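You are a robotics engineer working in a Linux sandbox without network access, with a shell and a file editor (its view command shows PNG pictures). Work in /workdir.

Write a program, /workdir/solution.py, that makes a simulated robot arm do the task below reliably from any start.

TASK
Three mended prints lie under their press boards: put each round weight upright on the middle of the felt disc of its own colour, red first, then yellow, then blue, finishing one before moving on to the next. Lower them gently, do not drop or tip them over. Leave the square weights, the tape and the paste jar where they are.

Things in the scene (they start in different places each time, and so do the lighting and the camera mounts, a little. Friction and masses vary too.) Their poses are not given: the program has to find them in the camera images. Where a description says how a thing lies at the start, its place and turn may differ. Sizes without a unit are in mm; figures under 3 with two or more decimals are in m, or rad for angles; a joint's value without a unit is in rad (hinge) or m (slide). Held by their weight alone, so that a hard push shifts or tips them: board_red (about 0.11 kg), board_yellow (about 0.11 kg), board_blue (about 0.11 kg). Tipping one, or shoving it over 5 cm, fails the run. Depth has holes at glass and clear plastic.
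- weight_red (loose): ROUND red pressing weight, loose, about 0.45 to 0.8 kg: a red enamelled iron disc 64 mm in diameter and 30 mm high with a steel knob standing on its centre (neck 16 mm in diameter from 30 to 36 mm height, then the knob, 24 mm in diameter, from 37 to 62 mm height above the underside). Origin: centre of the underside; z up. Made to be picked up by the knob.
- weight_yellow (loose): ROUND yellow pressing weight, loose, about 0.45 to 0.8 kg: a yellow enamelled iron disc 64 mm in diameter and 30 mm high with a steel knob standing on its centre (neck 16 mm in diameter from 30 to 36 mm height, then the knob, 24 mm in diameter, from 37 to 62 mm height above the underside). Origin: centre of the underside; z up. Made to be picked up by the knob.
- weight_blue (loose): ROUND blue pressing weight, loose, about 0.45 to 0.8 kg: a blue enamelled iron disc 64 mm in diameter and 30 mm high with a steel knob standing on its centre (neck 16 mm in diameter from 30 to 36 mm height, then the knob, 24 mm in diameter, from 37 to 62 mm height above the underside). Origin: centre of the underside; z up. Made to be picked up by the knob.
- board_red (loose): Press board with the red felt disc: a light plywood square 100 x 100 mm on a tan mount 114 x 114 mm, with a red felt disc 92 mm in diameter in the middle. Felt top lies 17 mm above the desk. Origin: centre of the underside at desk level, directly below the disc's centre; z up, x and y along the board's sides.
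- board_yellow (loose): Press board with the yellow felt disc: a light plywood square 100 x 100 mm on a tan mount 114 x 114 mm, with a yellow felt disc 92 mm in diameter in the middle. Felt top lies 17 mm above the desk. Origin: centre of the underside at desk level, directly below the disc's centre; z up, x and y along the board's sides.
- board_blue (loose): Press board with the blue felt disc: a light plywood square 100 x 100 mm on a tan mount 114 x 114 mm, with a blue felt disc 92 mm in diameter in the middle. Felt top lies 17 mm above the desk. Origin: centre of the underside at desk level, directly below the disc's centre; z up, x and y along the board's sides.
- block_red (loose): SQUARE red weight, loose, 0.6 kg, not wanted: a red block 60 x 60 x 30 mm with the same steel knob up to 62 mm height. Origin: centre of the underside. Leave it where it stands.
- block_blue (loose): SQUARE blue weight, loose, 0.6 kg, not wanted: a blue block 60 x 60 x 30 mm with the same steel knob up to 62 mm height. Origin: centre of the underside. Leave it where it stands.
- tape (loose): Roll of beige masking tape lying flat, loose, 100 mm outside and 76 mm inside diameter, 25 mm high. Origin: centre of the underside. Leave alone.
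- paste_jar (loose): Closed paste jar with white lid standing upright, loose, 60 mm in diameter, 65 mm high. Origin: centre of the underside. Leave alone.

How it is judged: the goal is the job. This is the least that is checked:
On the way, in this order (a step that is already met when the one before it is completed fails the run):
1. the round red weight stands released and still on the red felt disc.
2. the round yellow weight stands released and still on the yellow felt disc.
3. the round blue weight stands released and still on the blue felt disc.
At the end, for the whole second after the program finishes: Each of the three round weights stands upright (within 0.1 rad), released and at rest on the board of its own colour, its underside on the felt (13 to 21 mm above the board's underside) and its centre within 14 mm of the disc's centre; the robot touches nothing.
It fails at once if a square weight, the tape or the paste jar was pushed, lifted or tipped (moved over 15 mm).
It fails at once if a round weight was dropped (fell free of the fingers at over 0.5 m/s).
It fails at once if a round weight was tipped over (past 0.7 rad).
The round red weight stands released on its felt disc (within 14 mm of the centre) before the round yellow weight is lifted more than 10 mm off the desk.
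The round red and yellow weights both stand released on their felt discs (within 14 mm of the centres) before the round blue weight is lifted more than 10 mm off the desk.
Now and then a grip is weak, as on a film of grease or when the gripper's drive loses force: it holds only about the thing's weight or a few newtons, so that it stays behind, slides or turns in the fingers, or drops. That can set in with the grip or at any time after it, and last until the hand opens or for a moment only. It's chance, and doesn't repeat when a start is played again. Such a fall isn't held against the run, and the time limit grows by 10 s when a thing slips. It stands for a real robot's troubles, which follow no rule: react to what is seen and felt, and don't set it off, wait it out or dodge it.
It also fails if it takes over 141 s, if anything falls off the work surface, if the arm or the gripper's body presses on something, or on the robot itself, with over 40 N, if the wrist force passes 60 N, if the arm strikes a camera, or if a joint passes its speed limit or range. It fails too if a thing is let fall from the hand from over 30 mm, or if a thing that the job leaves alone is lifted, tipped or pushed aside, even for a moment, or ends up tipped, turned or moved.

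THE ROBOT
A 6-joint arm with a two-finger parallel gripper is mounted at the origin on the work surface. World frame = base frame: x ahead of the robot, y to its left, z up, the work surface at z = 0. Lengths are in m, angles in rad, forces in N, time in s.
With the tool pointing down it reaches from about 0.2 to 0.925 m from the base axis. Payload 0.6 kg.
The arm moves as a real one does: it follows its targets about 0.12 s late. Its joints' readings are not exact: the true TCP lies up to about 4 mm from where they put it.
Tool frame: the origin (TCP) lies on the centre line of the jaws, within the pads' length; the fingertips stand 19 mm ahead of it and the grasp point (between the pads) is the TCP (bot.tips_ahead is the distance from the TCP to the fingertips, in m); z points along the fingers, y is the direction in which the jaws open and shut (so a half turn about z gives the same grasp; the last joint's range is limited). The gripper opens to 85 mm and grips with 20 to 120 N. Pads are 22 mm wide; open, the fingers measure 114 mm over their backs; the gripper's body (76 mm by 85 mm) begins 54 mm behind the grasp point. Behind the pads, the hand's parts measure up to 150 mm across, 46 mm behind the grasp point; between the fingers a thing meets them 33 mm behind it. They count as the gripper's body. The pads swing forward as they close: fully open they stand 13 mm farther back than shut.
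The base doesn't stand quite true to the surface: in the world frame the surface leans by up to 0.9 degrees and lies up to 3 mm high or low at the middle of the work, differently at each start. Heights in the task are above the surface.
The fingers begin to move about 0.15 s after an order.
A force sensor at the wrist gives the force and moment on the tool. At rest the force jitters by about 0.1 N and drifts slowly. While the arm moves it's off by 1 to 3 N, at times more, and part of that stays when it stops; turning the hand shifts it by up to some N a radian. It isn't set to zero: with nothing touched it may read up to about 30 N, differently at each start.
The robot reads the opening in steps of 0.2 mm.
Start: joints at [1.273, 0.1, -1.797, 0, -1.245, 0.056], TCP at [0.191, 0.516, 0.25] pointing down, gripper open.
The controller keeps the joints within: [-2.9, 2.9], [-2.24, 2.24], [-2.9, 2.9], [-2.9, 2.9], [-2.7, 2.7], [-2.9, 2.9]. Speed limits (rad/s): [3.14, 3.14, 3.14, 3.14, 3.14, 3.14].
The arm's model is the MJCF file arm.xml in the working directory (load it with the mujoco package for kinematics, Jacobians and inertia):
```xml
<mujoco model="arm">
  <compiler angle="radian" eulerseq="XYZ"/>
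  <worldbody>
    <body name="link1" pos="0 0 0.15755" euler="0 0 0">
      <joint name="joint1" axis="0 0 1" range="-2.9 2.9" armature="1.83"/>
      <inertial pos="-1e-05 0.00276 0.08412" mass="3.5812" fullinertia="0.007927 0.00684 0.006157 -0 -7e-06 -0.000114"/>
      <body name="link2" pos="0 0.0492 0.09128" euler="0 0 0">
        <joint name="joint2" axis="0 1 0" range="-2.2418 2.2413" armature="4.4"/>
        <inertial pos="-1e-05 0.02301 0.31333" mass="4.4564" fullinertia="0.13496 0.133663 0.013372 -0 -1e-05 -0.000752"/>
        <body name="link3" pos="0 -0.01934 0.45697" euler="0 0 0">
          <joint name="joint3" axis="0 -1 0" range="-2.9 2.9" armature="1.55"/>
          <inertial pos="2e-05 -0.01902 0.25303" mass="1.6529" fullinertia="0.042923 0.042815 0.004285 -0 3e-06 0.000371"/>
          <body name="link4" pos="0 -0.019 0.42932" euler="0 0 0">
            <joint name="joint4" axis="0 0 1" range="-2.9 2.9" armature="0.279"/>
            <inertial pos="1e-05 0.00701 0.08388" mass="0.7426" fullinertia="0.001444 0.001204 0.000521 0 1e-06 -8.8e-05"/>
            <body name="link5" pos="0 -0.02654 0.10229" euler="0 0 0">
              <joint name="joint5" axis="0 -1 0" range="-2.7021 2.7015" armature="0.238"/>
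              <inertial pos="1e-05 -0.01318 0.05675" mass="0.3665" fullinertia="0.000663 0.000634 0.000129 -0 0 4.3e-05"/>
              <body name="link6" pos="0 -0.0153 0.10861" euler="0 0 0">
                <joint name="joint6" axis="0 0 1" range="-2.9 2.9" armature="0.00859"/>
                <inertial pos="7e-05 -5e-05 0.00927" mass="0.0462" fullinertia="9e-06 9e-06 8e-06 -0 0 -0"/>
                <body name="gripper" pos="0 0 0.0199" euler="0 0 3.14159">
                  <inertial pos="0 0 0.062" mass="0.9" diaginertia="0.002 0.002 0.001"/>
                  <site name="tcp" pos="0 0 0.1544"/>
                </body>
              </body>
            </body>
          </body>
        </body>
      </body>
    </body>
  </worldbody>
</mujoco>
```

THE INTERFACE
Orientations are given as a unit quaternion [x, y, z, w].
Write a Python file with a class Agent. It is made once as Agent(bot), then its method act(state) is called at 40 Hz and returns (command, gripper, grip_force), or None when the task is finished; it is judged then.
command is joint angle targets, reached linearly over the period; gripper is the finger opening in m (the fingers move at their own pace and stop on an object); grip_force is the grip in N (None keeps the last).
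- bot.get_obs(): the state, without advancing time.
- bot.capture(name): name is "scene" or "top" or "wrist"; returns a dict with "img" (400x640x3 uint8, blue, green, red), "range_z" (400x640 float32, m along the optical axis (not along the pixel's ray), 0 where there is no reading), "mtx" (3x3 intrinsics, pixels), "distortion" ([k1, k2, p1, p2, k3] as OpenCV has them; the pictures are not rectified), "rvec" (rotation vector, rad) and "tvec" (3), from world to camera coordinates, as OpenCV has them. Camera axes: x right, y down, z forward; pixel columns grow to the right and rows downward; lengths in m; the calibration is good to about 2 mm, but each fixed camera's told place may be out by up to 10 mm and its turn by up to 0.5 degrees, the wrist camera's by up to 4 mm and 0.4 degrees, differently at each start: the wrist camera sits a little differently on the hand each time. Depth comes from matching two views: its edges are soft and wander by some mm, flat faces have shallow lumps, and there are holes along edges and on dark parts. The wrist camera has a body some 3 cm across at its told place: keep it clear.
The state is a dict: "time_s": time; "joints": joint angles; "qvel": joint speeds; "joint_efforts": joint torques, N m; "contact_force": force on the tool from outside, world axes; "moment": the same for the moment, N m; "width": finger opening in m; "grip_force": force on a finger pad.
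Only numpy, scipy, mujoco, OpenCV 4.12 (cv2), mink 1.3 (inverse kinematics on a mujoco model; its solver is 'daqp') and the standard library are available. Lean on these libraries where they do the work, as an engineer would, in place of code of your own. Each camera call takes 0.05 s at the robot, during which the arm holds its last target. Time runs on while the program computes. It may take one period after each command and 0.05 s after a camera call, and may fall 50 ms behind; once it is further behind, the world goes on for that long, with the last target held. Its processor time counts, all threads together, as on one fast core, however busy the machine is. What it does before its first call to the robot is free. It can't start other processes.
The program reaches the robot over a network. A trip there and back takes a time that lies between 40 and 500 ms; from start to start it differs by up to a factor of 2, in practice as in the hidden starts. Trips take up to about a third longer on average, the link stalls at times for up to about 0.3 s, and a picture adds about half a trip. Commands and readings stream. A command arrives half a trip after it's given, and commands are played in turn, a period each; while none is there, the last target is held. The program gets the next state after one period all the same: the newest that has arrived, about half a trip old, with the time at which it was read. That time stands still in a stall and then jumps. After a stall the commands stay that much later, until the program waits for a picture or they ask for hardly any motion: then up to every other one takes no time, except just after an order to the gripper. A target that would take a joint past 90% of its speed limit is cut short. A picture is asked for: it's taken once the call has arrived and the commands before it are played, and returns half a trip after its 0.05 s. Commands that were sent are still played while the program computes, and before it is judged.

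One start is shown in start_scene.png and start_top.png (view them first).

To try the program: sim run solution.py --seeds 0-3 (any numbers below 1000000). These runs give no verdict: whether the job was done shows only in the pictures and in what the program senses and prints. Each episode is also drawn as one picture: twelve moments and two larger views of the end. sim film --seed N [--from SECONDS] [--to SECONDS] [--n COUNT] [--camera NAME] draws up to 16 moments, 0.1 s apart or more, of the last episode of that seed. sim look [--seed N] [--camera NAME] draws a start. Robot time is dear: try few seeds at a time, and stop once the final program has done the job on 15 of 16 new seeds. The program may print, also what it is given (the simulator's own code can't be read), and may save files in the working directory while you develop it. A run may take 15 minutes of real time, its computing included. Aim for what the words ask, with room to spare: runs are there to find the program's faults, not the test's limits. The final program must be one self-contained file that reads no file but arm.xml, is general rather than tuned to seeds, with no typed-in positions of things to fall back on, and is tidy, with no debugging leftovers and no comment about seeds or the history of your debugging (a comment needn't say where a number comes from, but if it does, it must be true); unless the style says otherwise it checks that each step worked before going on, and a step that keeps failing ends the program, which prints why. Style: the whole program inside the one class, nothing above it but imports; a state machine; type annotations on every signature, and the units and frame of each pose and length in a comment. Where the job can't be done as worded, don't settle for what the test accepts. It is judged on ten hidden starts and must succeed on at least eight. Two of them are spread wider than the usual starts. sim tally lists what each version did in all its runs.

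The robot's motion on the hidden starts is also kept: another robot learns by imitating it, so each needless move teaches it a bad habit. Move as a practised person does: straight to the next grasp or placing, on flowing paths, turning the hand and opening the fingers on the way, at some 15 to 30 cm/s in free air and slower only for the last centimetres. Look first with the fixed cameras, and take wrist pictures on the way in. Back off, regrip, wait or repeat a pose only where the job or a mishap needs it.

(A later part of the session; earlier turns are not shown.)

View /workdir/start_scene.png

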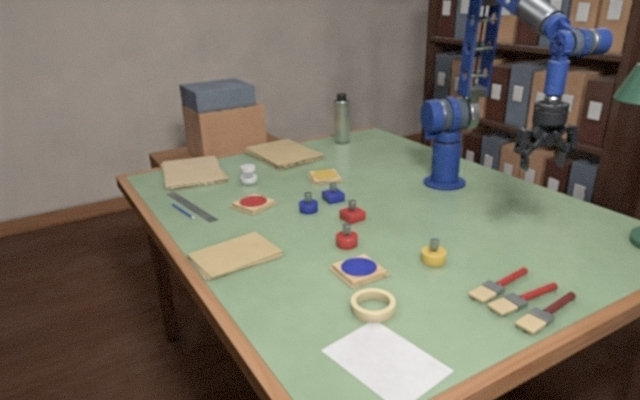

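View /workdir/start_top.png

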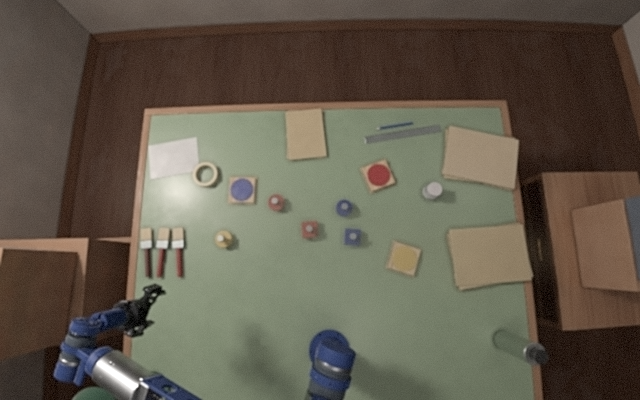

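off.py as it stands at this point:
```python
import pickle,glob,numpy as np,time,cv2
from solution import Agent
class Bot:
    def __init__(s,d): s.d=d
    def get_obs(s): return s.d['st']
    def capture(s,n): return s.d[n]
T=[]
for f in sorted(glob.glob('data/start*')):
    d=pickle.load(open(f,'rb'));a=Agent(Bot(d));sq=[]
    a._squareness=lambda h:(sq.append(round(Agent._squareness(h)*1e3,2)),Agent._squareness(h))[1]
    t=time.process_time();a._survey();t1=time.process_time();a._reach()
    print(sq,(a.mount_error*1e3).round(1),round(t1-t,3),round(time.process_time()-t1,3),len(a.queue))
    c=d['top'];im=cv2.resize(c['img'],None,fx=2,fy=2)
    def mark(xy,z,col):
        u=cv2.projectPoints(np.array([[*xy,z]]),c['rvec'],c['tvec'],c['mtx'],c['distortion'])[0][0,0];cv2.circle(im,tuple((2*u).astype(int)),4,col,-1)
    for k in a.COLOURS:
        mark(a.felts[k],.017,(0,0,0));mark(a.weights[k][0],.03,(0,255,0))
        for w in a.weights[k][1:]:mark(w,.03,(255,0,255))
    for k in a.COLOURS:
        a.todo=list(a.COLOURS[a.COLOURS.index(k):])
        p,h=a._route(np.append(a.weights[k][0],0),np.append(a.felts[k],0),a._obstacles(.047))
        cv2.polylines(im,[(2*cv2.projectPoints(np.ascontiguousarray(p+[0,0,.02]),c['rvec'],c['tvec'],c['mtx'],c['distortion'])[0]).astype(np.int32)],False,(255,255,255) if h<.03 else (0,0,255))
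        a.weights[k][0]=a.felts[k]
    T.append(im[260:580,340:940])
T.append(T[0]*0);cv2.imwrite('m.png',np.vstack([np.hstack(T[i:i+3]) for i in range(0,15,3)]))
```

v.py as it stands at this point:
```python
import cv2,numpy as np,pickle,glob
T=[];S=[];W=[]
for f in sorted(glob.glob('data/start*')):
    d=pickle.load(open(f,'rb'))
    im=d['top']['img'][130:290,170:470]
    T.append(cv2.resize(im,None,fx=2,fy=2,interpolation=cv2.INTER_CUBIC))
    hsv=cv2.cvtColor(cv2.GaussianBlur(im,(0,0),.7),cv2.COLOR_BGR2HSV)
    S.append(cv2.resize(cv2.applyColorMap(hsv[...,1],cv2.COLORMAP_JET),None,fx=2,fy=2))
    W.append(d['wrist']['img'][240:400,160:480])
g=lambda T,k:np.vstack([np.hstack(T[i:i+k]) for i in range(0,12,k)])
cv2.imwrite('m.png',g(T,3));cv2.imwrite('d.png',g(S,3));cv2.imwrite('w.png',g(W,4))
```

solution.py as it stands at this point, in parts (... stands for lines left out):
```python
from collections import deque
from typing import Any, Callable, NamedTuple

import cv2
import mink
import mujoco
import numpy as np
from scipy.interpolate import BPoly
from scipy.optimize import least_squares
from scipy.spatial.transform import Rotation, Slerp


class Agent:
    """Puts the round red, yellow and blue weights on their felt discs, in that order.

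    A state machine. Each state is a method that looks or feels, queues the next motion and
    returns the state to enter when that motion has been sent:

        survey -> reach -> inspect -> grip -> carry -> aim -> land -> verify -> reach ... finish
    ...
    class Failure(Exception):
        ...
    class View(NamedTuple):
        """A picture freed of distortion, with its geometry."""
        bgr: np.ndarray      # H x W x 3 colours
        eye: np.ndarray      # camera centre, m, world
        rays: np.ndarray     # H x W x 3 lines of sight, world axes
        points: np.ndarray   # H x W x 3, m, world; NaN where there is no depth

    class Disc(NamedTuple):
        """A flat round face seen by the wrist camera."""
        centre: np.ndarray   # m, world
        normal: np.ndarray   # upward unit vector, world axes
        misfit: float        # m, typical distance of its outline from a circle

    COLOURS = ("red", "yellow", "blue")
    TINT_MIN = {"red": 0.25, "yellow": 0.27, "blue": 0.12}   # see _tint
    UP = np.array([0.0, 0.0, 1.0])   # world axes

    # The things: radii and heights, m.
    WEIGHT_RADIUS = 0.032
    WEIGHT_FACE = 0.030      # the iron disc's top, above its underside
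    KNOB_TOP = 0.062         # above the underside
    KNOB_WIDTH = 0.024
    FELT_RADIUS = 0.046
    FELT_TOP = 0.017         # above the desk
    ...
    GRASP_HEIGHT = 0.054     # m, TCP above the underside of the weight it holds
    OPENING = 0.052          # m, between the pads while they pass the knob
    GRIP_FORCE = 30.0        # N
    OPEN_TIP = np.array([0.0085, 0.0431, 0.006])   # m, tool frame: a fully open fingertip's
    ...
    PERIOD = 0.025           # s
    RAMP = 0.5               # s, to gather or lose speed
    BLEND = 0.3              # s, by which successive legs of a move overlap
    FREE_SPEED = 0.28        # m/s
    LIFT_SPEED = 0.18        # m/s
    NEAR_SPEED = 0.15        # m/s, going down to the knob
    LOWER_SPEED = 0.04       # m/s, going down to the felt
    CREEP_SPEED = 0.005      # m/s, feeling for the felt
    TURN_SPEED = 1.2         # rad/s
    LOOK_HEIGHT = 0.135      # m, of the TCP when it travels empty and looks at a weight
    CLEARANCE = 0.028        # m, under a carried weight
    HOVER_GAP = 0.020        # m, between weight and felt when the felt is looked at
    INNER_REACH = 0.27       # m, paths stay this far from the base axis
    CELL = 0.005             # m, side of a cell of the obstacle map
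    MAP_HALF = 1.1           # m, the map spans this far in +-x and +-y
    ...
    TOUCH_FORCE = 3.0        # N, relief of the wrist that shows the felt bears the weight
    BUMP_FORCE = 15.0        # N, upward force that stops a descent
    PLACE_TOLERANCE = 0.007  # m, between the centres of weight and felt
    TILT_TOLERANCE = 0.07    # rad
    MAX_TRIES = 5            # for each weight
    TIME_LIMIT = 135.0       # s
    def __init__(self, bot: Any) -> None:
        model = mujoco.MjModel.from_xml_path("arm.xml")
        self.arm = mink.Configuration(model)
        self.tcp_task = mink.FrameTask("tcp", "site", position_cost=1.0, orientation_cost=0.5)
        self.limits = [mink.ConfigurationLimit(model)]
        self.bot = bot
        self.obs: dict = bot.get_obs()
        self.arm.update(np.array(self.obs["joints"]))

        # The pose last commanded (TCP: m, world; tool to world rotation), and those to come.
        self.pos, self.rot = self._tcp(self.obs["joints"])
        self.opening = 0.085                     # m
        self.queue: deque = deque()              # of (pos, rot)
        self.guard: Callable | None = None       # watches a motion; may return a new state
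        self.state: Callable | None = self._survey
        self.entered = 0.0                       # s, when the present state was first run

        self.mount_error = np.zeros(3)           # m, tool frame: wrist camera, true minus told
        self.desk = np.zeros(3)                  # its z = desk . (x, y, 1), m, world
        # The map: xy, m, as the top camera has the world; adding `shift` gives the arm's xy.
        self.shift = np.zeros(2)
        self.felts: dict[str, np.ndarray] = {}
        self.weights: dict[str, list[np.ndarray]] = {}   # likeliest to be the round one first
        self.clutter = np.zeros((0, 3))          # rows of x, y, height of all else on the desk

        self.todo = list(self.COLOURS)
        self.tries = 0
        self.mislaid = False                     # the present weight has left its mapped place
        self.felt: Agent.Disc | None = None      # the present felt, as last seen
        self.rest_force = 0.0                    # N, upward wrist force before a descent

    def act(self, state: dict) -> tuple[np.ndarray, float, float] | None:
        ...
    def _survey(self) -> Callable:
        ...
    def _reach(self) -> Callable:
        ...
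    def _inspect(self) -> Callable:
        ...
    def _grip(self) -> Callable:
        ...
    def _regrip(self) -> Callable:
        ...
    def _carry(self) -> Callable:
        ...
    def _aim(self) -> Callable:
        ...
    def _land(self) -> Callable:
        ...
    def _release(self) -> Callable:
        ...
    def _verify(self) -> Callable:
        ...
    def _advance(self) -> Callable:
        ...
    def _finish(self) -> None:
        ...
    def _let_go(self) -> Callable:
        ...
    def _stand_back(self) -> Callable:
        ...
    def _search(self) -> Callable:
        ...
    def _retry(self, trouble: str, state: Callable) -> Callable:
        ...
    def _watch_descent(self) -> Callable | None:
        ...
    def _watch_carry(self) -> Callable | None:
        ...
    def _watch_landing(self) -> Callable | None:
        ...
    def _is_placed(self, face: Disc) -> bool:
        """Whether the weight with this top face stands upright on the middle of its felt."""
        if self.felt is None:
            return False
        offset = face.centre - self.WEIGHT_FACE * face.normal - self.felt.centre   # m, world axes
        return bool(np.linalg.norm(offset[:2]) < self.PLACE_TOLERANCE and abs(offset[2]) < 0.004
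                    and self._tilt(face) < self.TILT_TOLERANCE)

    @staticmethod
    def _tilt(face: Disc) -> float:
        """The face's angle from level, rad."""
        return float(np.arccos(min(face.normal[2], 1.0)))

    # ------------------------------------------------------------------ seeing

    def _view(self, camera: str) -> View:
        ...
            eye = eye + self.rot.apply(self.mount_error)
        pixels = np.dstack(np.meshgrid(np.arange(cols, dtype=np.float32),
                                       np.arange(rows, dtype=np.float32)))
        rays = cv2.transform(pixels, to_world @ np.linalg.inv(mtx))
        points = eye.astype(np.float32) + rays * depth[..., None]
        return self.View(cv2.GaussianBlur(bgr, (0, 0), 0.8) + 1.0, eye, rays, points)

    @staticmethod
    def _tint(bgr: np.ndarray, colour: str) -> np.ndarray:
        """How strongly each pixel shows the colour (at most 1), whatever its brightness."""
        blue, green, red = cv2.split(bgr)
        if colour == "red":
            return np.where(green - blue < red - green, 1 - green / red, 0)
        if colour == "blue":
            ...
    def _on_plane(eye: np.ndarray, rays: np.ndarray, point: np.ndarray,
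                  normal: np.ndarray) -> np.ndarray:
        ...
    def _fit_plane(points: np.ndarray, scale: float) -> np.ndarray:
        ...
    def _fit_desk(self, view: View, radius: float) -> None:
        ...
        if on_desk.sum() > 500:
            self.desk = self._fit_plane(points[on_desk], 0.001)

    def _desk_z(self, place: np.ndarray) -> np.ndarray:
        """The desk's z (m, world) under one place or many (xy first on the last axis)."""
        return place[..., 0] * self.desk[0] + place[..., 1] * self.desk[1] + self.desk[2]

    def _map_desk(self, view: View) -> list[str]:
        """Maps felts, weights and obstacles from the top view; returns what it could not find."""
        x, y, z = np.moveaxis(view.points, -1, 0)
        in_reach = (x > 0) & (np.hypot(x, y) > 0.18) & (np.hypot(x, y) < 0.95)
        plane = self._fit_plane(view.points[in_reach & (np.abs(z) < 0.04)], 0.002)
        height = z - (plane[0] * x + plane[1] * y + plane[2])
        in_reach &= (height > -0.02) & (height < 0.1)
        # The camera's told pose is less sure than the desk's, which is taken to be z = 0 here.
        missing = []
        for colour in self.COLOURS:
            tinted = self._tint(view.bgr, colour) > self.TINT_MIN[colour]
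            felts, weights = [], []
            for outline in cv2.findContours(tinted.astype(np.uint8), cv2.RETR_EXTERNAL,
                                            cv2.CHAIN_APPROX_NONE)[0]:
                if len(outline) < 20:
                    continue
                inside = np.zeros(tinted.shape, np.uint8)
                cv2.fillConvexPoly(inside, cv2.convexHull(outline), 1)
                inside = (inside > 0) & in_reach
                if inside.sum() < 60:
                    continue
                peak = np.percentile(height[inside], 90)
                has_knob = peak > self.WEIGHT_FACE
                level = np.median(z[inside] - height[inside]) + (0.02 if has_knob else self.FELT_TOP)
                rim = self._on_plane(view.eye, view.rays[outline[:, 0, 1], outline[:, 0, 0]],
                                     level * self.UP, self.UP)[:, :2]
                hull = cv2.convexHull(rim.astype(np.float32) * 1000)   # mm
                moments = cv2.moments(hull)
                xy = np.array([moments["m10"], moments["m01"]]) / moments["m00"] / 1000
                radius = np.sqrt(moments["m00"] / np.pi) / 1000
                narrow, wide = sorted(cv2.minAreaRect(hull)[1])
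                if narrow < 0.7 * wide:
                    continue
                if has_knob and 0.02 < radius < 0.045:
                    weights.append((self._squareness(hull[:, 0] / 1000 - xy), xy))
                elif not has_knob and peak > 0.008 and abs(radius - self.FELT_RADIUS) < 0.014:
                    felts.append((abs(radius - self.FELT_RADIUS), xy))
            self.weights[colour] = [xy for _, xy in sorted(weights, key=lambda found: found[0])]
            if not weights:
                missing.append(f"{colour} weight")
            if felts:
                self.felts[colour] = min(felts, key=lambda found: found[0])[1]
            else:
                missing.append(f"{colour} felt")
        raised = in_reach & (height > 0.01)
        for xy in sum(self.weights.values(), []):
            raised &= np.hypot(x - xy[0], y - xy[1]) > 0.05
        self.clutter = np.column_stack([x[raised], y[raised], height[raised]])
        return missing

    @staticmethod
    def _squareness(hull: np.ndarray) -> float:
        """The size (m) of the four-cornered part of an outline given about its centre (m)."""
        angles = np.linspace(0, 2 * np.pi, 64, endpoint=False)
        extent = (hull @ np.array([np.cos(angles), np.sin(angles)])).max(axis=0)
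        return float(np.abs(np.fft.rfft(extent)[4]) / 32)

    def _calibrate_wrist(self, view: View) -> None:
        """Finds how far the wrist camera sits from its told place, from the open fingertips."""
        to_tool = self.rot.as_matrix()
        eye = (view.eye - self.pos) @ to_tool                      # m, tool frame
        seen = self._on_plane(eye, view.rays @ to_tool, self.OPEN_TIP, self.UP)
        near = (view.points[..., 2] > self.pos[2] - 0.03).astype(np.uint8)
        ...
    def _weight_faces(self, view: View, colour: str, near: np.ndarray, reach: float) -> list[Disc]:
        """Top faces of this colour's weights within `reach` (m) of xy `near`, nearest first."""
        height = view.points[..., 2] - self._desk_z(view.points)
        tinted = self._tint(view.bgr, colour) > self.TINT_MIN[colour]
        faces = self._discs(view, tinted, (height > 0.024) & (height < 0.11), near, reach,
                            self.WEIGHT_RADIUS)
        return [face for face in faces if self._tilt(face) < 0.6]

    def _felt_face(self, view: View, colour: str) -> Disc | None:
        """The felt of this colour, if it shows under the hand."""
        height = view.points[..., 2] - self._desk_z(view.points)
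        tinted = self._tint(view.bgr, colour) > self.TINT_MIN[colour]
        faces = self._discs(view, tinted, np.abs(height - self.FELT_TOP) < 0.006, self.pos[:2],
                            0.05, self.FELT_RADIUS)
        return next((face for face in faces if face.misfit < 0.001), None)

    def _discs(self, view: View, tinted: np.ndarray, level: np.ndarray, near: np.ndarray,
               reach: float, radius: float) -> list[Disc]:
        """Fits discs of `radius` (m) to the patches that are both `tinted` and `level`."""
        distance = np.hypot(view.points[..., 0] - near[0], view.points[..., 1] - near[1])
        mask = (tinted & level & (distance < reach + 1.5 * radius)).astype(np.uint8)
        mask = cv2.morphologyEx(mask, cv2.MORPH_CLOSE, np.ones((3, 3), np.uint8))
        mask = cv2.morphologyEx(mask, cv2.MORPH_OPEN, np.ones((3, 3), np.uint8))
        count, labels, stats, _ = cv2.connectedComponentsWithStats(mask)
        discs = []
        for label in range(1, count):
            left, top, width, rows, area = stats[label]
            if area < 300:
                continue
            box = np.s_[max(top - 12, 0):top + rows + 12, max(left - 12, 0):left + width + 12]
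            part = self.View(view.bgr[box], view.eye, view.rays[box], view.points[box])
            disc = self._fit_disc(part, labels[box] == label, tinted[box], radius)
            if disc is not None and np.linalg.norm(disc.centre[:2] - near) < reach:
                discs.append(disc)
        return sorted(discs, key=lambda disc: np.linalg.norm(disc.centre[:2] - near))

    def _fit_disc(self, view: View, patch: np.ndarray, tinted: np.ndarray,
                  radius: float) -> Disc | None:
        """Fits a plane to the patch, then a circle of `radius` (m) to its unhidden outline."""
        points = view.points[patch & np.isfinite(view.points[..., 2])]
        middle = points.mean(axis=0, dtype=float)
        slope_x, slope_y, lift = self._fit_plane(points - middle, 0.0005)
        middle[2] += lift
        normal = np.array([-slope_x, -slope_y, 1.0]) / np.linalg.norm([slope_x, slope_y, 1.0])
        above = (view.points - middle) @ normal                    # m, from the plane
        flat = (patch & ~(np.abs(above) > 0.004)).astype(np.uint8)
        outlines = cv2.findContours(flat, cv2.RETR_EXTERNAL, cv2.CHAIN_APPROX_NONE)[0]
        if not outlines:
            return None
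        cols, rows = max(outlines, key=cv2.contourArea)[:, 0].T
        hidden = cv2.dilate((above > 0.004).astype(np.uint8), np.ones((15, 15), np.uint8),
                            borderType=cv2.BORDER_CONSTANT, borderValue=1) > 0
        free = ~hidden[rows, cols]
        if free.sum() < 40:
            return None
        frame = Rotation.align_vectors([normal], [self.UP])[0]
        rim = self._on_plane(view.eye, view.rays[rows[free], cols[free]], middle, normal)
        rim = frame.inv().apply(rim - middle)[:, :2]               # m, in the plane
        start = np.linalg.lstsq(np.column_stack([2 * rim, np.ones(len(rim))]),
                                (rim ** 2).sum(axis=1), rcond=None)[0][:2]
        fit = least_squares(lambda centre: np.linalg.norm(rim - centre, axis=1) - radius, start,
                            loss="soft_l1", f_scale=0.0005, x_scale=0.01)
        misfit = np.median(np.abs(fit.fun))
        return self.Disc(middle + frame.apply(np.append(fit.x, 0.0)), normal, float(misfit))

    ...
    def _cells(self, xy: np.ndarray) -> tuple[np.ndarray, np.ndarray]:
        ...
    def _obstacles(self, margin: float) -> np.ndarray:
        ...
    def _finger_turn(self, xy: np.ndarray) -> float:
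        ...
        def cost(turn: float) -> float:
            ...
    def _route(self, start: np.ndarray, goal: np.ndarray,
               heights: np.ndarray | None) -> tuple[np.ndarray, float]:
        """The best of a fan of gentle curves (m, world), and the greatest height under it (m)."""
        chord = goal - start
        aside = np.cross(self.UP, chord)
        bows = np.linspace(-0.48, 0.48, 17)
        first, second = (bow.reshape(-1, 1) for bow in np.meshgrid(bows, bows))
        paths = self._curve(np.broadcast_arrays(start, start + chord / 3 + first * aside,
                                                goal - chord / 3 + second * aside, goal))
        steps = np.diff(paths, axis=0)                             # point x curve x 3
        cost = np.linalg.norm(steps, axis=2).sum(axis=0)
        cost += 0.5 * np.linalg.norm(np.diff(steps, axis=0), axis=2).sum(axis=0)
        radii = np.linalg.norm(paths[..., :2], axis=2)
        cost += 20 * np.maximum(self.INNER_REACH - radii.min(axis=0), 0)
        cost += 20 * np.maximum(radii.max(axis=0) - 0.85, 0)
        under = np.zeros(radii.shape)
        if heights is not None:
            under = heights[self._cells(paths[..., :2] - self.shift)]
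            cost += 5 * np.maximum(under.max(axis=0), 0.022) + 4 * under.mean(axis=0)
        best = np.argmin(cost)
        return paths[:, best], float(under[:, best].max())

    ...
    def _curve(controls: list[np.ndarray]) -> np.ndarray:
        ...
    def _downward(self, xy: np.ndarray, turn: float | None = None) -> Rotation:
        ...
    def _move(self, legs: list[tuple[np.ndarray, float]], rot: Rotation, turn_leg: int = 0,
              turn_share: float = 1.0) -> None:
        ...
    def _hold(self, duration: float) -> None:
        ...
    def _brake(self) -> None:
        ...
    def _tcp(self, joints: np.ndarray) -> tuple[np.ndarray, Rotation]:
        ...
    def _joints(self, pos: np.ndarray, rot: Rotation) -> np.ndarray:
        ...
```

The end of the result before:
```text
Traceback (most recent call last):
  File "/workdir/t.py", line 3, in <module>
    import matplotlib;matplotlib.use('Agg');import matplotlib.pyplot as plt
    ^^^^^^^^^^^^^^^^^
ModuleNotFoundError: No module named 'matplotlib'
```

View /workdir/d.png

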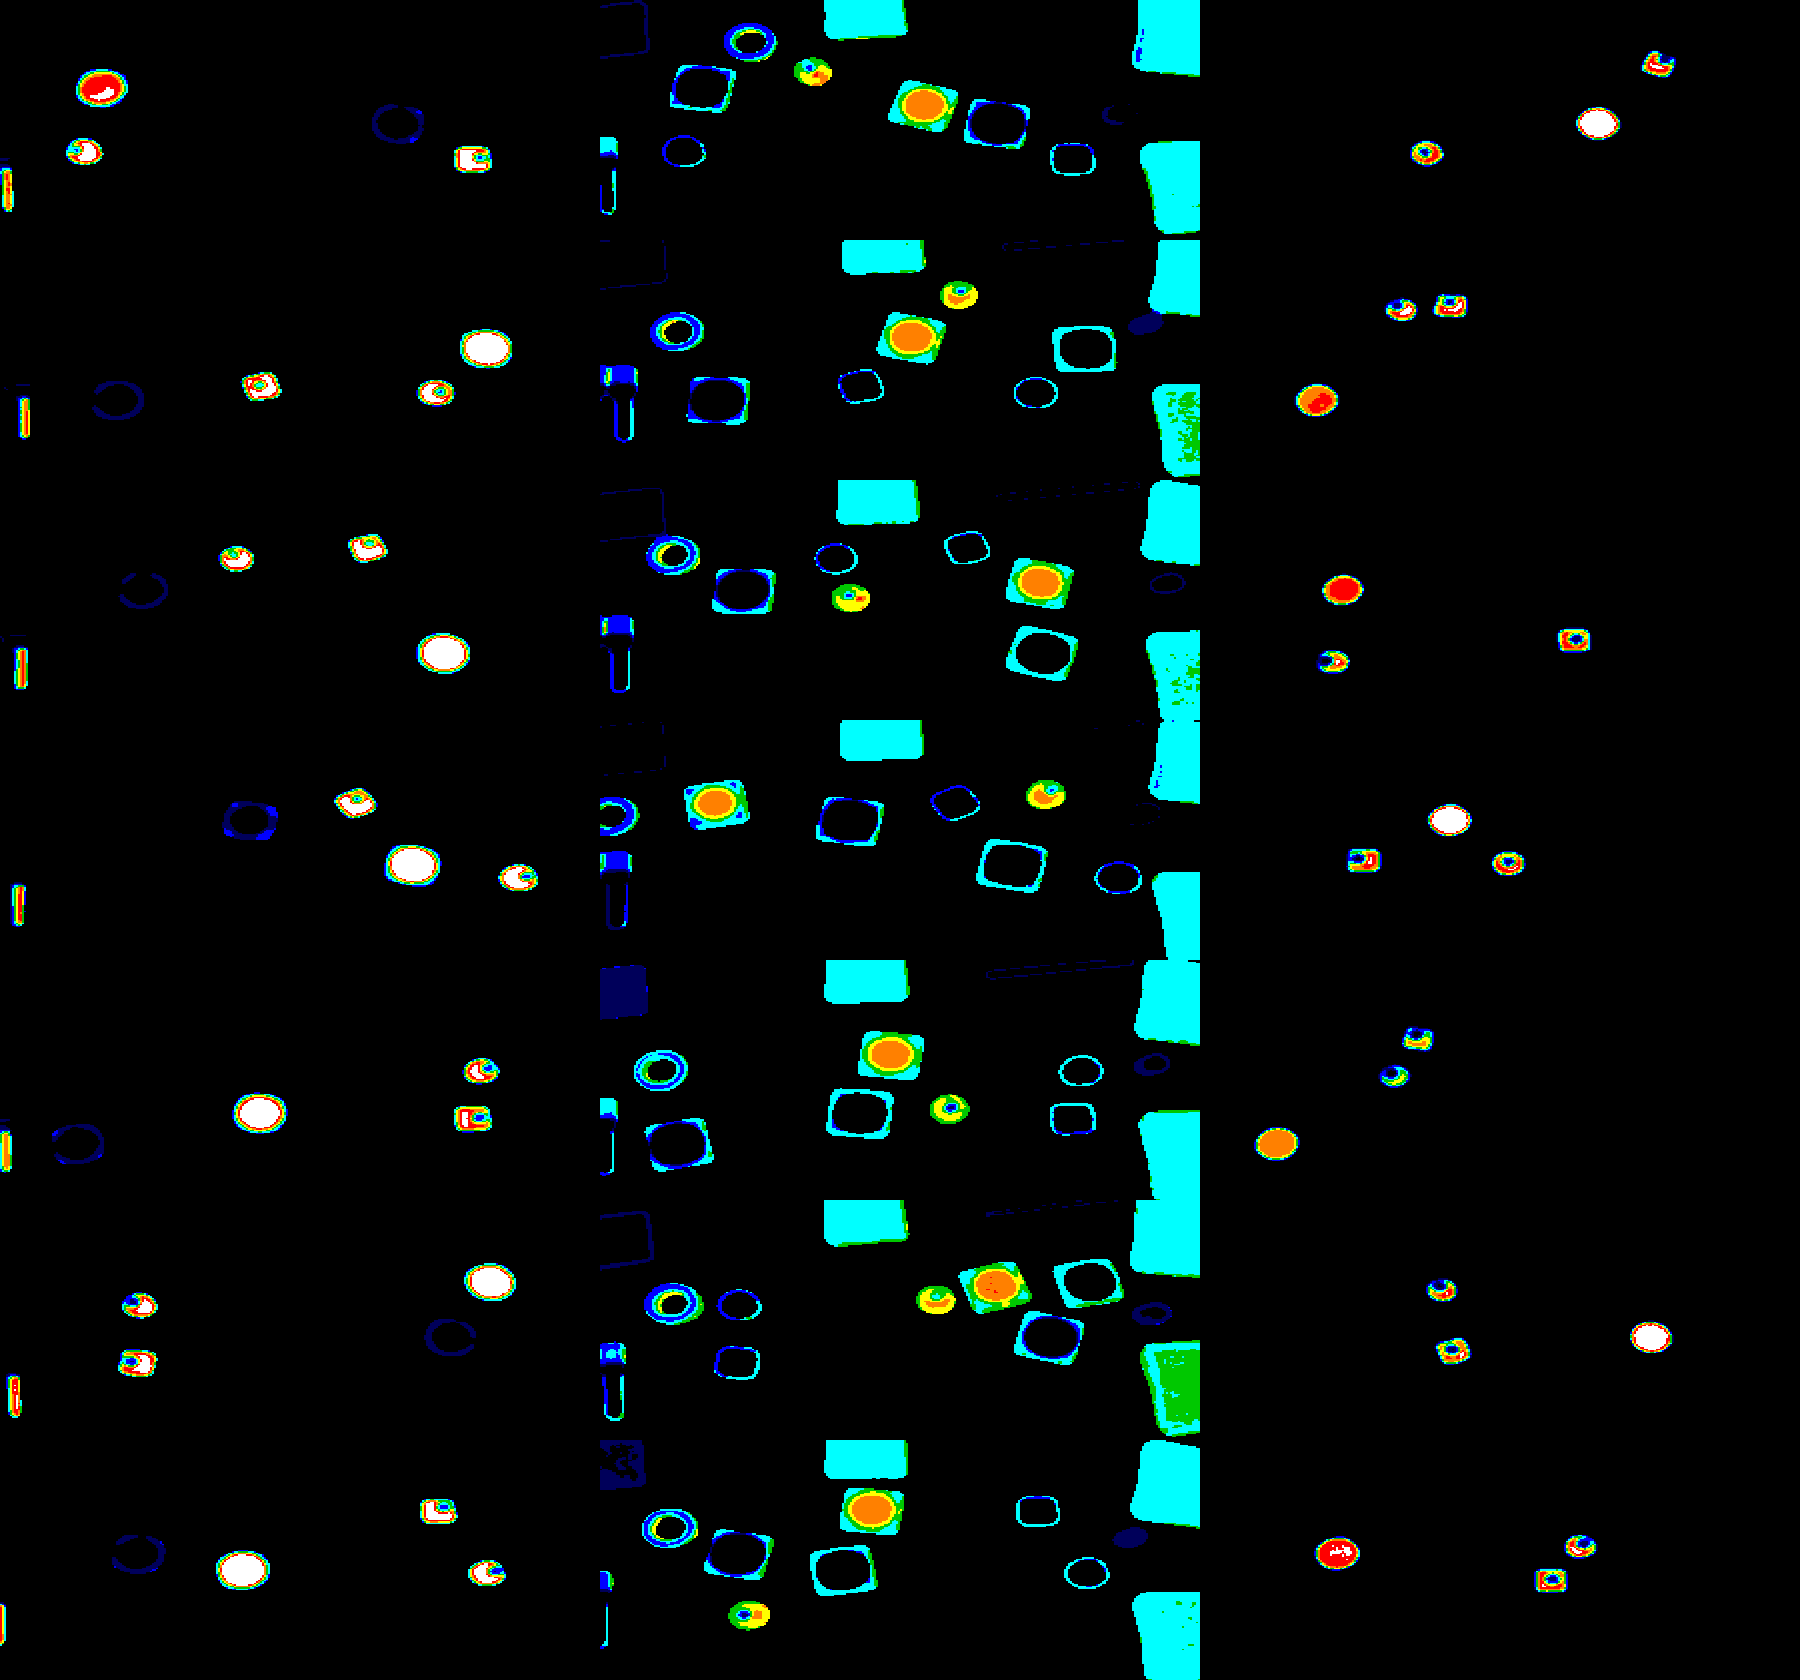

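```bash
cd /workdir; cat > ed.py <<'E'
s=open('solution.py').read()
a=s.index('    def _map_desk');b=s.index('    @staticmethod\n    def _squareness')
s=s[:a]+'''    def _map_desk(self, view: View) -> list[str]:
        """Maps felts, weights and obstacles from the top view; returns what it could not find."""
        x, y, z = np.moveaxis(view.points, -1, 0)
        in_reach = (x > 0) & (np.hypot(x, y) > 0.18) & (np.hypot(x, y) < 0.95)
        plane = self._fit_plane(view.points[in_reach & (np.abs(z) < 0.04)], 0.002)
        height = z - (plane[0] * x + plane[1] * y + plane[2])
        in_reach &= (height > -0.02) & (height < 0.1)
        height[~in_reach] = np.nan
        missing = []
        for colour in self.COLOURS:
            felts, weights = [], []
            for blob in self._blobs(view, height, colour):
                if blob.peak > self.WEIGHT_FACE:
                    if (0.022 < blob.radius < 0.045
                            and all(np.linalg.norm(blob.xy - seen.xy) > 0.03 for seen in weights)):
                        weights.append(blob)
                elif blob.peak > 0.008 and abs(blob.radius - self.FELT_RADIUS) < 0.012:
                    felts.append(blob)
            self.weights[colour] = [blob.xy for blob in sorted(weights, key=lambda b: b.squareness)]
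            if not weights:
                missing.append(f"{colour} weight")
            if felts:
                self.felts[colour] = max(felts, key=lambda blob: blob.tint).xy
            else:
                missing.append(f"{colour} felt")
        raised = height > 0.01
        for xy in sum(self.weights.values(), []):
            raised &= np.hypot(x - xy[0], y - xy[1]) > 0.05
        self.clutter = np.column_stack([x[raised], y[raised], height[raised]])
        return missing

    def _blobs(self, view: View, height: np.ndarray, colour: str) -> Iterator[Blob]:
        """The compact patches of this colour in the top view, at each tint level in turn."""
        tint = self._tint(view.bgr, colour)
        for least in self.TINT_LEVELS[colour]:
            for outline in cv2.findContours((tint > least).astype(np.uint8), cv2.RETR_EXTERNAL,
                                            cv2.CHAIN_APPROX_NONE)[0]:
                if not 20 < len(outline) < 150:
                    continue
                filled = np.zeros(tint.shape, np.uint8)
                cv2.fillConvexPoly(filled, cv2.convexHull(outline), 1)
                inside = tuple(cv2.findNonZero(filled)[:, 0, ::-1].T)
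                if np.isfinite(height[inside]).sum() < 60 or np.mean(tint[inside] > least) < 0.6:
                    continue
                desk_z = np.nanmedian(view.points[inside][:, 2] - height[inside])
                rim = self._on_plane(view.eye, view.rays[outline[:, 0, 1], outline[:, 0, 0]],
                                     (desk_z + self.FELT_TOP) * self.UP, self.UP)[:, :2]
                hull = cv2.convexHull(1000 * rim.astype(np.float32))[:, 0]   # mm, the map's xy
                narrow, wide = sorted(cv2.minAreaRect(hull)[1])
                if narrow < 0.7 * wide:
                    continue
                moments = cv2.moments(hull)
                xy = np.array([moments["m10"], moments["m01"]]) / moments["m00"] / 1000
                yield self.Blob(xy, np.sqrt(moments["m00"] / np.pi) / 1000,
                                np.nanpercentile(height[inside], 90), np.median(tint[inside]),
                                self._squareness(hull / 1000 - xy))

'''+s[b:]
s=s.replace('Callable, NamedTuple','Callable, Iterator, NamedTuple')
s=s.replace('''    class Disc(N''','''    class Blob(NamedTuple):
        """A patch of colour seen by the top camera."""
        xy: np.ndarray       # m, world as that camera has it
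        radius: float        # m, of a circle of the same area
        peak: float          # m, height of its upper parts
        tint: float          # see _tint
        squareness: float    # m, see _squareness

    class Disc(N''')
s=s.replace('''    TINT_MIN = {"red": 0.25, "yellow": 0.27, "blue": 0.12}   # see _tint
''','''    # Glare pales the colours, so outlines are sought at several levels of _tint.
    TINT_LEVELS = {"red": (0.17, 0.25), "yellow": (0.17, 0.2, 0.23, 0.26, 0.29), "blue": (0.02, 0.1)}
''')
s=s.replace('''        tinted = self._tint(view.bgr, colour) > self.TINT_MIN[colour]
        faces = self._discs(view, tinted, (height > 0.024) & (height < 0.11), near, reach,
                            self.WEIGHT_RADIUS)
''','''        tinted = self._tint(view.bgr, colour) > self.TINT_LEVELS[colour][0]
        faces = self._discs(view, tinted & (height > 0.024) & (height < 0.11), near, reach,
                            self.WEIGHT_RADIUS)
''')
s=s.replace('''        tinted = self._tint(view.bgr, colour) > self.TINT_MIN[colour]
        faces = self._discs(view, tinted, np.abs(height - self.FELT_TOP) < 0.006, self.pos[:2],
                            0.05, self.FELT_RADIUS)
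        return next((face for face in faces if face.misfit < 0.001), None)
''','''        level = np.abs(height - self.FELT_TOP) < 0.006
        tint = self._tint(view.bgr, colour)
        for least in self.TINT_LEVELS[colour][::-1]:
            for face in self._discs(view, level & (tint > least), self.pos[:2], 0.05,
                                    self.FELT_RADIUS):
                if face.misfit < 0.001:
                    return face
        return None
''')
s=s.replace('''    def _discs(self, view: View, tinted: np.ndarray, level: np.ndarray, near: np.ndarray,
               reach: float, radius: float) -> list[Disc]:
        """Fits discs of `radius` (m) to the patches that are both `tinted` and `level`."""''','''    def _discs(self, view: View, mask: np.ndarray, near: np.ndarray, reach: float,
               radius: float) -> list[Disc]:
        """Fits discs of `radius` (m) to the mask's patches within `reach` (m) of xy `near`."""''')
s=s.replace("(tinted & level & (dist","(mask & (dist").replace("label, tinted[box], radius","label, radius")
s=s.replace('''patch: np.ndarray, tinted: np.ndarray,
                  radius''','patch: np.ndarray, radius')
open('solution.py','w').write(s)
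E
python ed.py; python off.py
cat > mkdev.py <<'E'
s=open('solution.py').read().replace('class Agent:','class Base:').replace('Agent.Disc','Base.Disc')
s+='''
import pickle,time,os
class Rec:
    def __init__(s,b): s.b=b;s.shots=[]
    def get_obs(s): return s.b.get_obs()
    def capture(s,n):
        c=s.b.capture(n);a=s.a
        s.shots.append(dict(name=n,shot=c,obs=s.b.get_obs(),state=a.state.__name__,pos=a.pos,rot=a.rot,colour=a.todo[0],desk=a.desk,me=a.mount_error));return c
class Agent(Base):
    def __init__(s,bot):
        r=Rec(bot);r.a=s;s.log=[];super().__init__(r)
    def _discs(s,view,mask,near,reach,radius):
        r=super()._discs(view,mask,near,reach,radius);p=s._tcp(s.obs['joints'])[0]
        if VERB: print('  %.2f'%s.obs['time_s'],s.state.__name__,radius,[((1e3*(d.centre-p)).round(1).tolist(),round(s._tilt(d),3),round(d.misfit*1e3,2)) for d in r],'track',(1e3*(p-s.pos)).round(1))
        return r
    def _is_placed(s,f):
        if s.felt: print('  placed',s.todo[0],(1e3*(f.centre-s.felt.centre-[0,0,.03])).round(1),round(s._tilt(f),3))
        return super()._is_placed(f)
    def act(s,st):
        r=super().act(st)
        s.log.append((st,s.pos,s.state.__name__ if s.state else '',s.opening))
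        if r is None:
            f='data/run_%d.pkl'%(time.time()*1000%1e9);print(f)
            pickle.dump(dict(log=s.log,shots=s.bot.shots),open(f,'wb'))
        return r
'''
import sys
s+='VERB=%s\n'%(len(sys.argv)<2)
open('dev.py','w').write(s)
E
```

View /workdir/m.png

```text
[0.92, 0.14, 2.67, 0.72, 0.45, 2.54, 0.55, 7.27, 0.55, 3.67, 0.83, 0.21, 1.53, 0.08, 1.25, 0.2, 2.56, 0.68, 0.75, 2.44, 0.09, 1.31] [0.7 2.8 0.8] 0.096 0.005 72
[2.93, 0.59, 0.56, 2.95, 0.62, 0.31, 5.55, 0.58, 2.64, 0.58, 0.17, 1.15, 0.12, 1.72, 0.29, 1.04, 2.87, 0.48, 0.28, 2.61, 0.45, 0.62] [ 1.7 -1.3  0.8] 0.103 0.006 79
[0.09, 2.81, 0.28, 0.24, 3.0, 0.53, 6.73, 0.23, 2.74, 0.23, 1.18, 1.27, 0.39, 1.31, 0.83, 2.94, 0.89, 0.37, 2.64, 0.25, 0.68] [ 2.5 -0.7 -0.9] 0.115 0.006 156
[3.51, 0.23, 0.19, 3.28, 0.52, 0.17, 5.78, 0.09, 3.52, 0.22, 1.36, 0.88, 0.4, 0.65, 0.34, 0.61, 0.21, 0.93, 2.63, 0.22, 0.32, 2.36] [-3.4 -0.9 -1.9] 0.099 0.005 59
[0.83, 2.16, 1.47, 0.29, 2.27, 0.72, 6.75, 0.27, 2.29, 0.27, 0.44, 0.87, 0.37, 1.55, 0.57, 1.11, 0.66, 0.4, 3.16, 0.26, 0.35, 2.39] [-0.8 -0.2  1.2] 0.098 0.006 132
[0.16, 0.08, 2.36, 0.38, 0.33, 2.26, 0.13, 7.08, 0.13, 2.56, 0.16, 1.14, 1.32, 0.61, 0.93, 2.6, 0.38, 1.17, 2.64, 0.18] [-1.4 -0.1 -3.5] 0.101 0.006 101
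[0.53, 1.21, 2.26, 0.72, 0.33, 2.6, 2.84, 0.43, 2.66, 0.43, 0.4, 0.53, 0.43, 1.06, 0.31, 1.2, 0.51, 3.07, 0.58, 0.21, 3.27, 0.44] [-0.6  1.   0.4] 0.099 0.009 154
[2.68, 0.69, 0.45, 2.93, 0.19, 0.86, 0.23, 7.13, 0.23, 1.53, 0.67, 1.96, 0.69, 0.32, 0.47, 0.5, 2.67, 0.51, 0.58, 2.23] [-0.9 -1.3  2.6] 0.084 0.006 153
[2.64, 0.46, 0.1, 2.33, 0.91, 0.06, 0.48, 7.12, 0.48, 4.38, 0.24, 1.07, 1.8, 1.41, 1.29, 0.62, 2.64, 0.46, 0.51, 2.3, 0.27, 0.29] [-0.8 -1.6  1.1] 0.085 0.005 82
[0.99, 0.46, 2.44, 0.86, 0.39, 1.3, 0.18, 6.93, 0.18, 2.98, 1.13, 1.43, 1.97, 0.44, 0.55, 2.69, 0.44, 0.22, 2.56, 0.53, 0.1] [0.5 1.2 0.3] 0.081 0.006 153
[0.75, 0.5, 2.48, 0.4, 0.42, 2.41, 0.18, 7.04, 0.18, 3.37, 0.49, 2.38, 1.61, 0.28, 0.19, 0.74, 2.71, 0.68, 0.15, 2.7, 0.49] [ 2.6 -1.3 -1.2] 0.09 0.006 152
[0.53, 2.82, 0.26, 0.33, 2.25, 0.53, 0.56, 3.97, 0.56, 1.86, 0.65, 1.62, 0.52, 0.33, 0.61, 0.36, 3.05, 0.42, 0.37, 2.96] [ 2.1  2.4 -2.5] 0.097 0.005 143
[2.69, 0.27, 0.35, 2.54, 1.0, 0.19, 0.54, 6.26, 0.54, 3.69, 0.95, 0.86, 1.73, 0.59, 1.05, 2.84, 0.66, 0.21, 2.89, 0.58, 0.59] [-2.4  0.4  2.4] 0.091 0.006 119
[0.4, 0.75, 0.75, 1.05, 0.94, 4.5, 0.38, 0.59, 0.38, 1.24, 1.5, 0.14, 0.59, 0.34, 0.35, 0.82, 2.58, 0.82, 0.63, 2.42] [-0.7 -2.1  1.7] 0.089 0.006 72
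```

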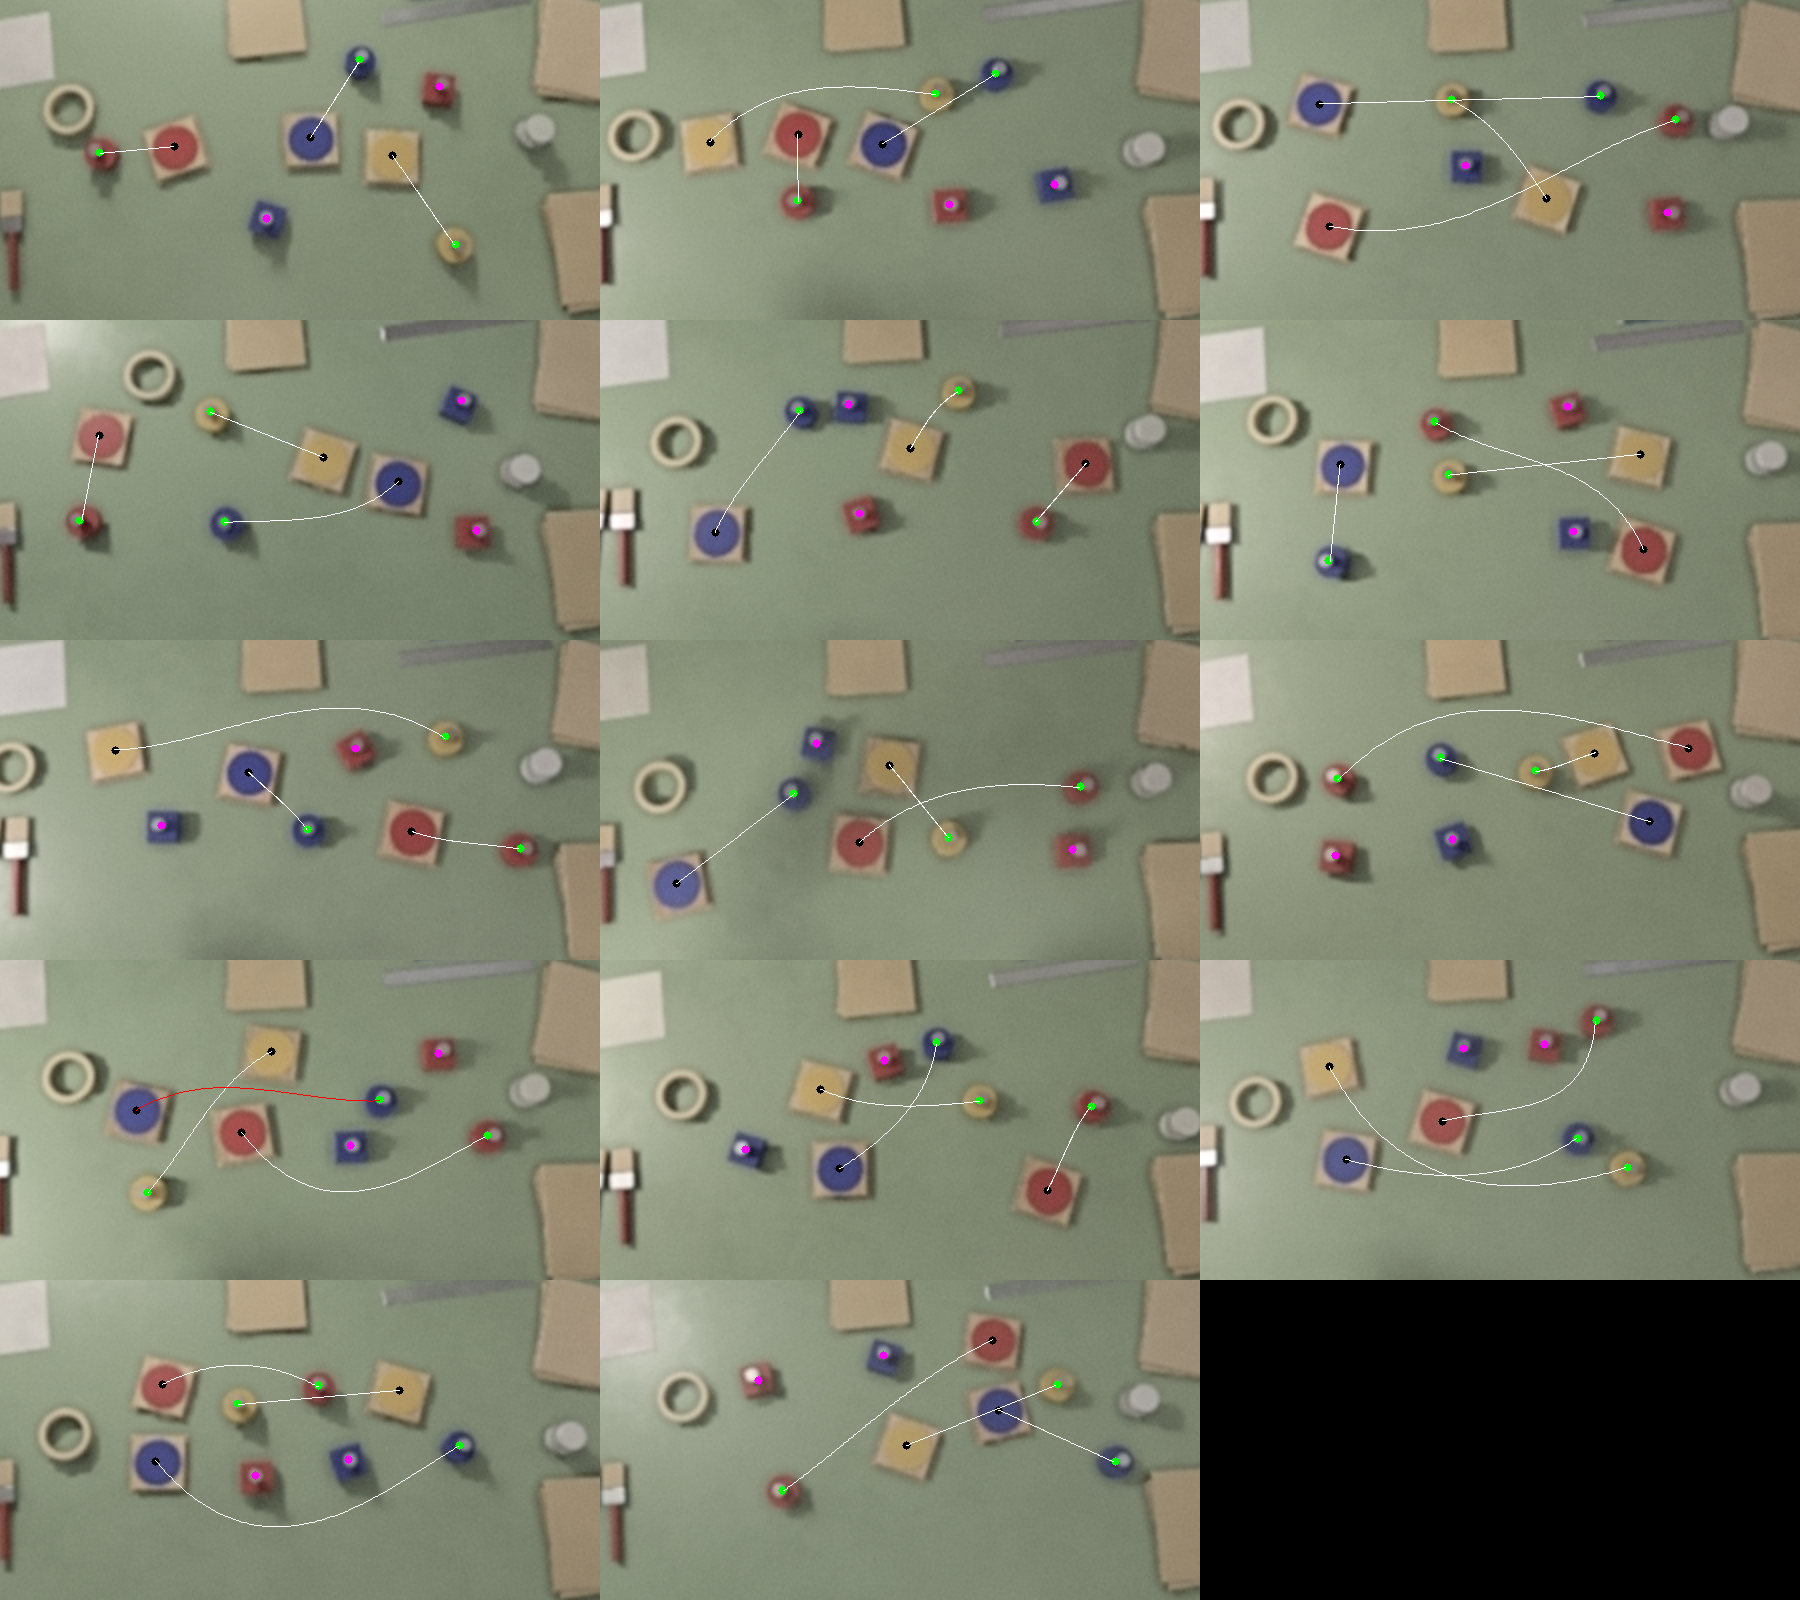

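```bash
cd /workdir; sed -i 's/"red": (0.17, 0.25), "yellow": (0.17, 0.2, 0.23, 0.26, 0.29), "blue"/"red": (0.08, 0.17, 0.25), "yellow": (0.17, 0.2, 0.23, 0.26, 0.29),\n                   "blue"/; s/cost += 5 \* np.maximum(under.max(axis=0), 0.022) + 4 \*/cost += 3.5 * np.maximum(under.max(axis=0), 0.022) + 4 */' solution.py
cat > sq.py <<'E'
import pickle,glob,numpy as np
from solution import Agent
class Bot:
    def __init__(s,d): s.d=d
    def get_obs(s): return s.d['st']
    def capture(s,n): return s.d[n]
ds=[pickle.load(open(f,'rb')) for f in sorted(glob.glob('data/start*'))]
for f in sorted(glob.glob('data/run*')):
    r=pickle.load(open(f,'rb'));ds.append(dict(st=r['log'][0][0],top=r['shots'][0]['shot']))
for d in ds:
    a=Agent(Bot(d));B=[];o=a._blobs
    a._blobs=lambda *k:[(B.append(b),b)[1] for b in o(*k)]
    m=a._map_desk(a._view('top'));g=lambda xy:[b for b in B if b.xy is xy][0]
    print(m,{c:[(round(g(w).squareness*1e3,1),round(g(w).radius*1e3),round(g(w).peak*1e3)) for w in a.weights[c]] for c in a.COLOURS},[round(g(x).peak*1e3) for x in a.felts.values()])
E
python sq.py; python mkdev.py; sim run dev.py --seeds 0-1
```

```text
[] {'red': [(0.6, 35, 50), (2.4, 38, 42)], 'yellow': [(0.5, 37, 47)], 'blue': [(0.7, 32, 49), (2.6, 36, 43)]} [19, 19, 20]
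[] {'red': [(0.2, 34, 45), (2.8, 36, 42)], 'yellow': [(0.6, 37, 44)], 'blue': [(0.3, 33, 48), (2.9, 36, 49)]} [20, 19, 19]
[] {'red': [(0.3, 35, 44), (3.2, 38, 49)], 'yellow': [(0.2, 37, 51)], 'blue': [(0.4, 33, 49), (2.9, 35, 45)]} [21, 20, 20]
[] {'red': [(0.5, 34, 52), (2.2, 38, 47)], 'yellow': [(0.1, 36, 46)], 'blue': [(0.2, 34, 46), (2.6, 37, 48)]} [20, 21, 20]
[] {'red': [(0.3, 35, 48), (2.3, 37, 49)], 'yellow': [(0.3, 37, 47)], 'blue': [(0.4, 33, 46), (3.2, 36, 47)]} [20, 21, 22]
[] {'red': [(0.3, 35, 53), (2.8, 38, 44)], 'yellow': [(0.1, 37, 40)], 'blue': [(0.9, 33, 55), (2.6, 35, 44)]} [20, 21, 21]
[] {'red': [(0.6, 36, 50), (2.6, 39, 42)], 'yellow': [(0.4, 38, 47)], 'blue': [(0.5, 33, 44), (3.1, 36, 46)]} [21, 21, 19]
[] {'red': [(0.4, 34, 52), (3.1, 37, 43)], 'yellow': [(0.2, 36, 42)], 'blue': [(0.5, 31, 52), (2.7, 34, 46)]} [21, 20, 21]
[] {'red': [(0.5, 34, 51), (2.5, 37, 45)], 'yellow': [(0.5, 38, 45)], 'blue': [(0.5, 32, 46), (2.6, 35, 48)]} [20, 19, 20]
[] {'red': [(0.6, 35, 44), (2.8, 37, 47)], 'yellow': [(0.2, 37, 41)], 'blue': [(0.2, 34, 49), (2.7, 35, 42)]} [19, 19, 19]
[] {'red': [(0.4, 34, 46), (2.7, 37, 48)], 'yellow': [(0.2, 37, 46)], 'blue': [(0.7, 32, 48), (2.7, 35, 44)]} [20, 17, 19]
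[] {'red': [(0.2, 35, 42), (2.4, 36, 42)], 'yellow': [(0.6, 37, 45)], 'blue': [(0.4, 32, 50), (3.1, 35, 51)]} [18, 19, 19]
[] {'red': [(0.7, 34, 53), (2.6, 37, 44)], 'yellow': [(0.5, 37, 44)], 'blue': [(0.2, 33, 52), (2.8, 37, 40)]} [19, 20, 21]
[] {'red': [(0.2, 33, 49), (2.7, 35, 45)], 'yellow': [(0.4, 37, 42)], 'blue': [(0.4, 32, 49), (2.6, 35, 51)]} [21, 19, 20]
seed 0: ran (11.17 s, 0.07 s of it while the program computed)
  peaks (forces smoothed over 0.04 s; joint_speed as a share of its limit): {'wrist_N': 1.11, 'joint_speed': 0.21}
  printed:
      2.67 _inspect 0.032 [([-10.5, 1.0, -99.3], 0.016, 1.15)] track [-0.7 -0.5  0.1]
    2.7 s, red weight: no round weight is where one was expected; trying again.
      4.62 _inspect 0.032 [([-6.3, 1.5, -104.0], 0.018, 2.81)] track [-0.4  0.1  0.2]
    4.6 s, red weight: no round weight is where one was expected; trying again.
      6.36 _inspect 0.032 [([-10.7, 1.0, -107.0], 0.014, 1.24)] track [-0.4 -0.1 -0.1]
    6.4 s, red weight: no round weight is where one was expected; trying again.
      8.07 _inspect 0.032 [([-6.2, 2.0, -103.8], 0.019, 2.82)] track [-0.5 -0.2  0. ]
    8.1 s, red weight: no round weight is where one was expected; trying again.
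      9.82 _inspect 0.032 [([-10.5, 1.2, -107.2], 0.017, 1.08)] track [-0.3 -0.4 -0.1]
    Stopped with red, yellow, blue still to do: 5 tries failed, the last because no round weight is where one was expected
    data/run_221906167.pkl
seed 1: ran (16.25 s, 0.07 s of it while the program computed)
  peaks (forces smoothed over 0.04 s; joint_speed as a share of its limit): {'wrist_N': 0.97, 'joint_speed': 0.15}
  printed:
      2.43 _inspect 0.032 [([3.2, -12.3, -103.7], 0.021, 1.09)] track [-0.5 -0.5 -0.3]
    2.4 s, red weight: no round weight is where one was expected; trying again.
      5.53 _inspect 0.032 [([7.9, -10.6, -104.6], 0.017, 2.37)] track [-0.7  0.1 -0. ]
    5.5 s, red weight: no round weight is where one was expected; trying again.
      8.65 _inspect 0.032 [([3.4, -13.1, -109.4], 0.019, 1.35)] track [-0.7 -0.2 -0. ]
    8.7 s, red weight: no round weight is where one was expected; trying again.
      11.77 _inspect 0.032 [([8.0, -10.6, -104.3], 0.018, 2.56)] track [-0.7 -0.  -0. ]
    11.8 s, red weight: no round weight is where one was expected; trying again.
      14.90 _inspect 0.032 [([3.2, -12.9, -109.1], 0.022, 1.22)] track [-0.6 -0.2 -0. ]
    Stopped with red, yellow, blue still to do: 5 tries failed, the last because no round weight is where one was expected
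    data/run_221909450.pkl
seed 0 drawn, picture: /workdir/pics/film_16_0.png
seed 1 drawn, picture: /workdir/pics/film_16_1.png
2 run
```

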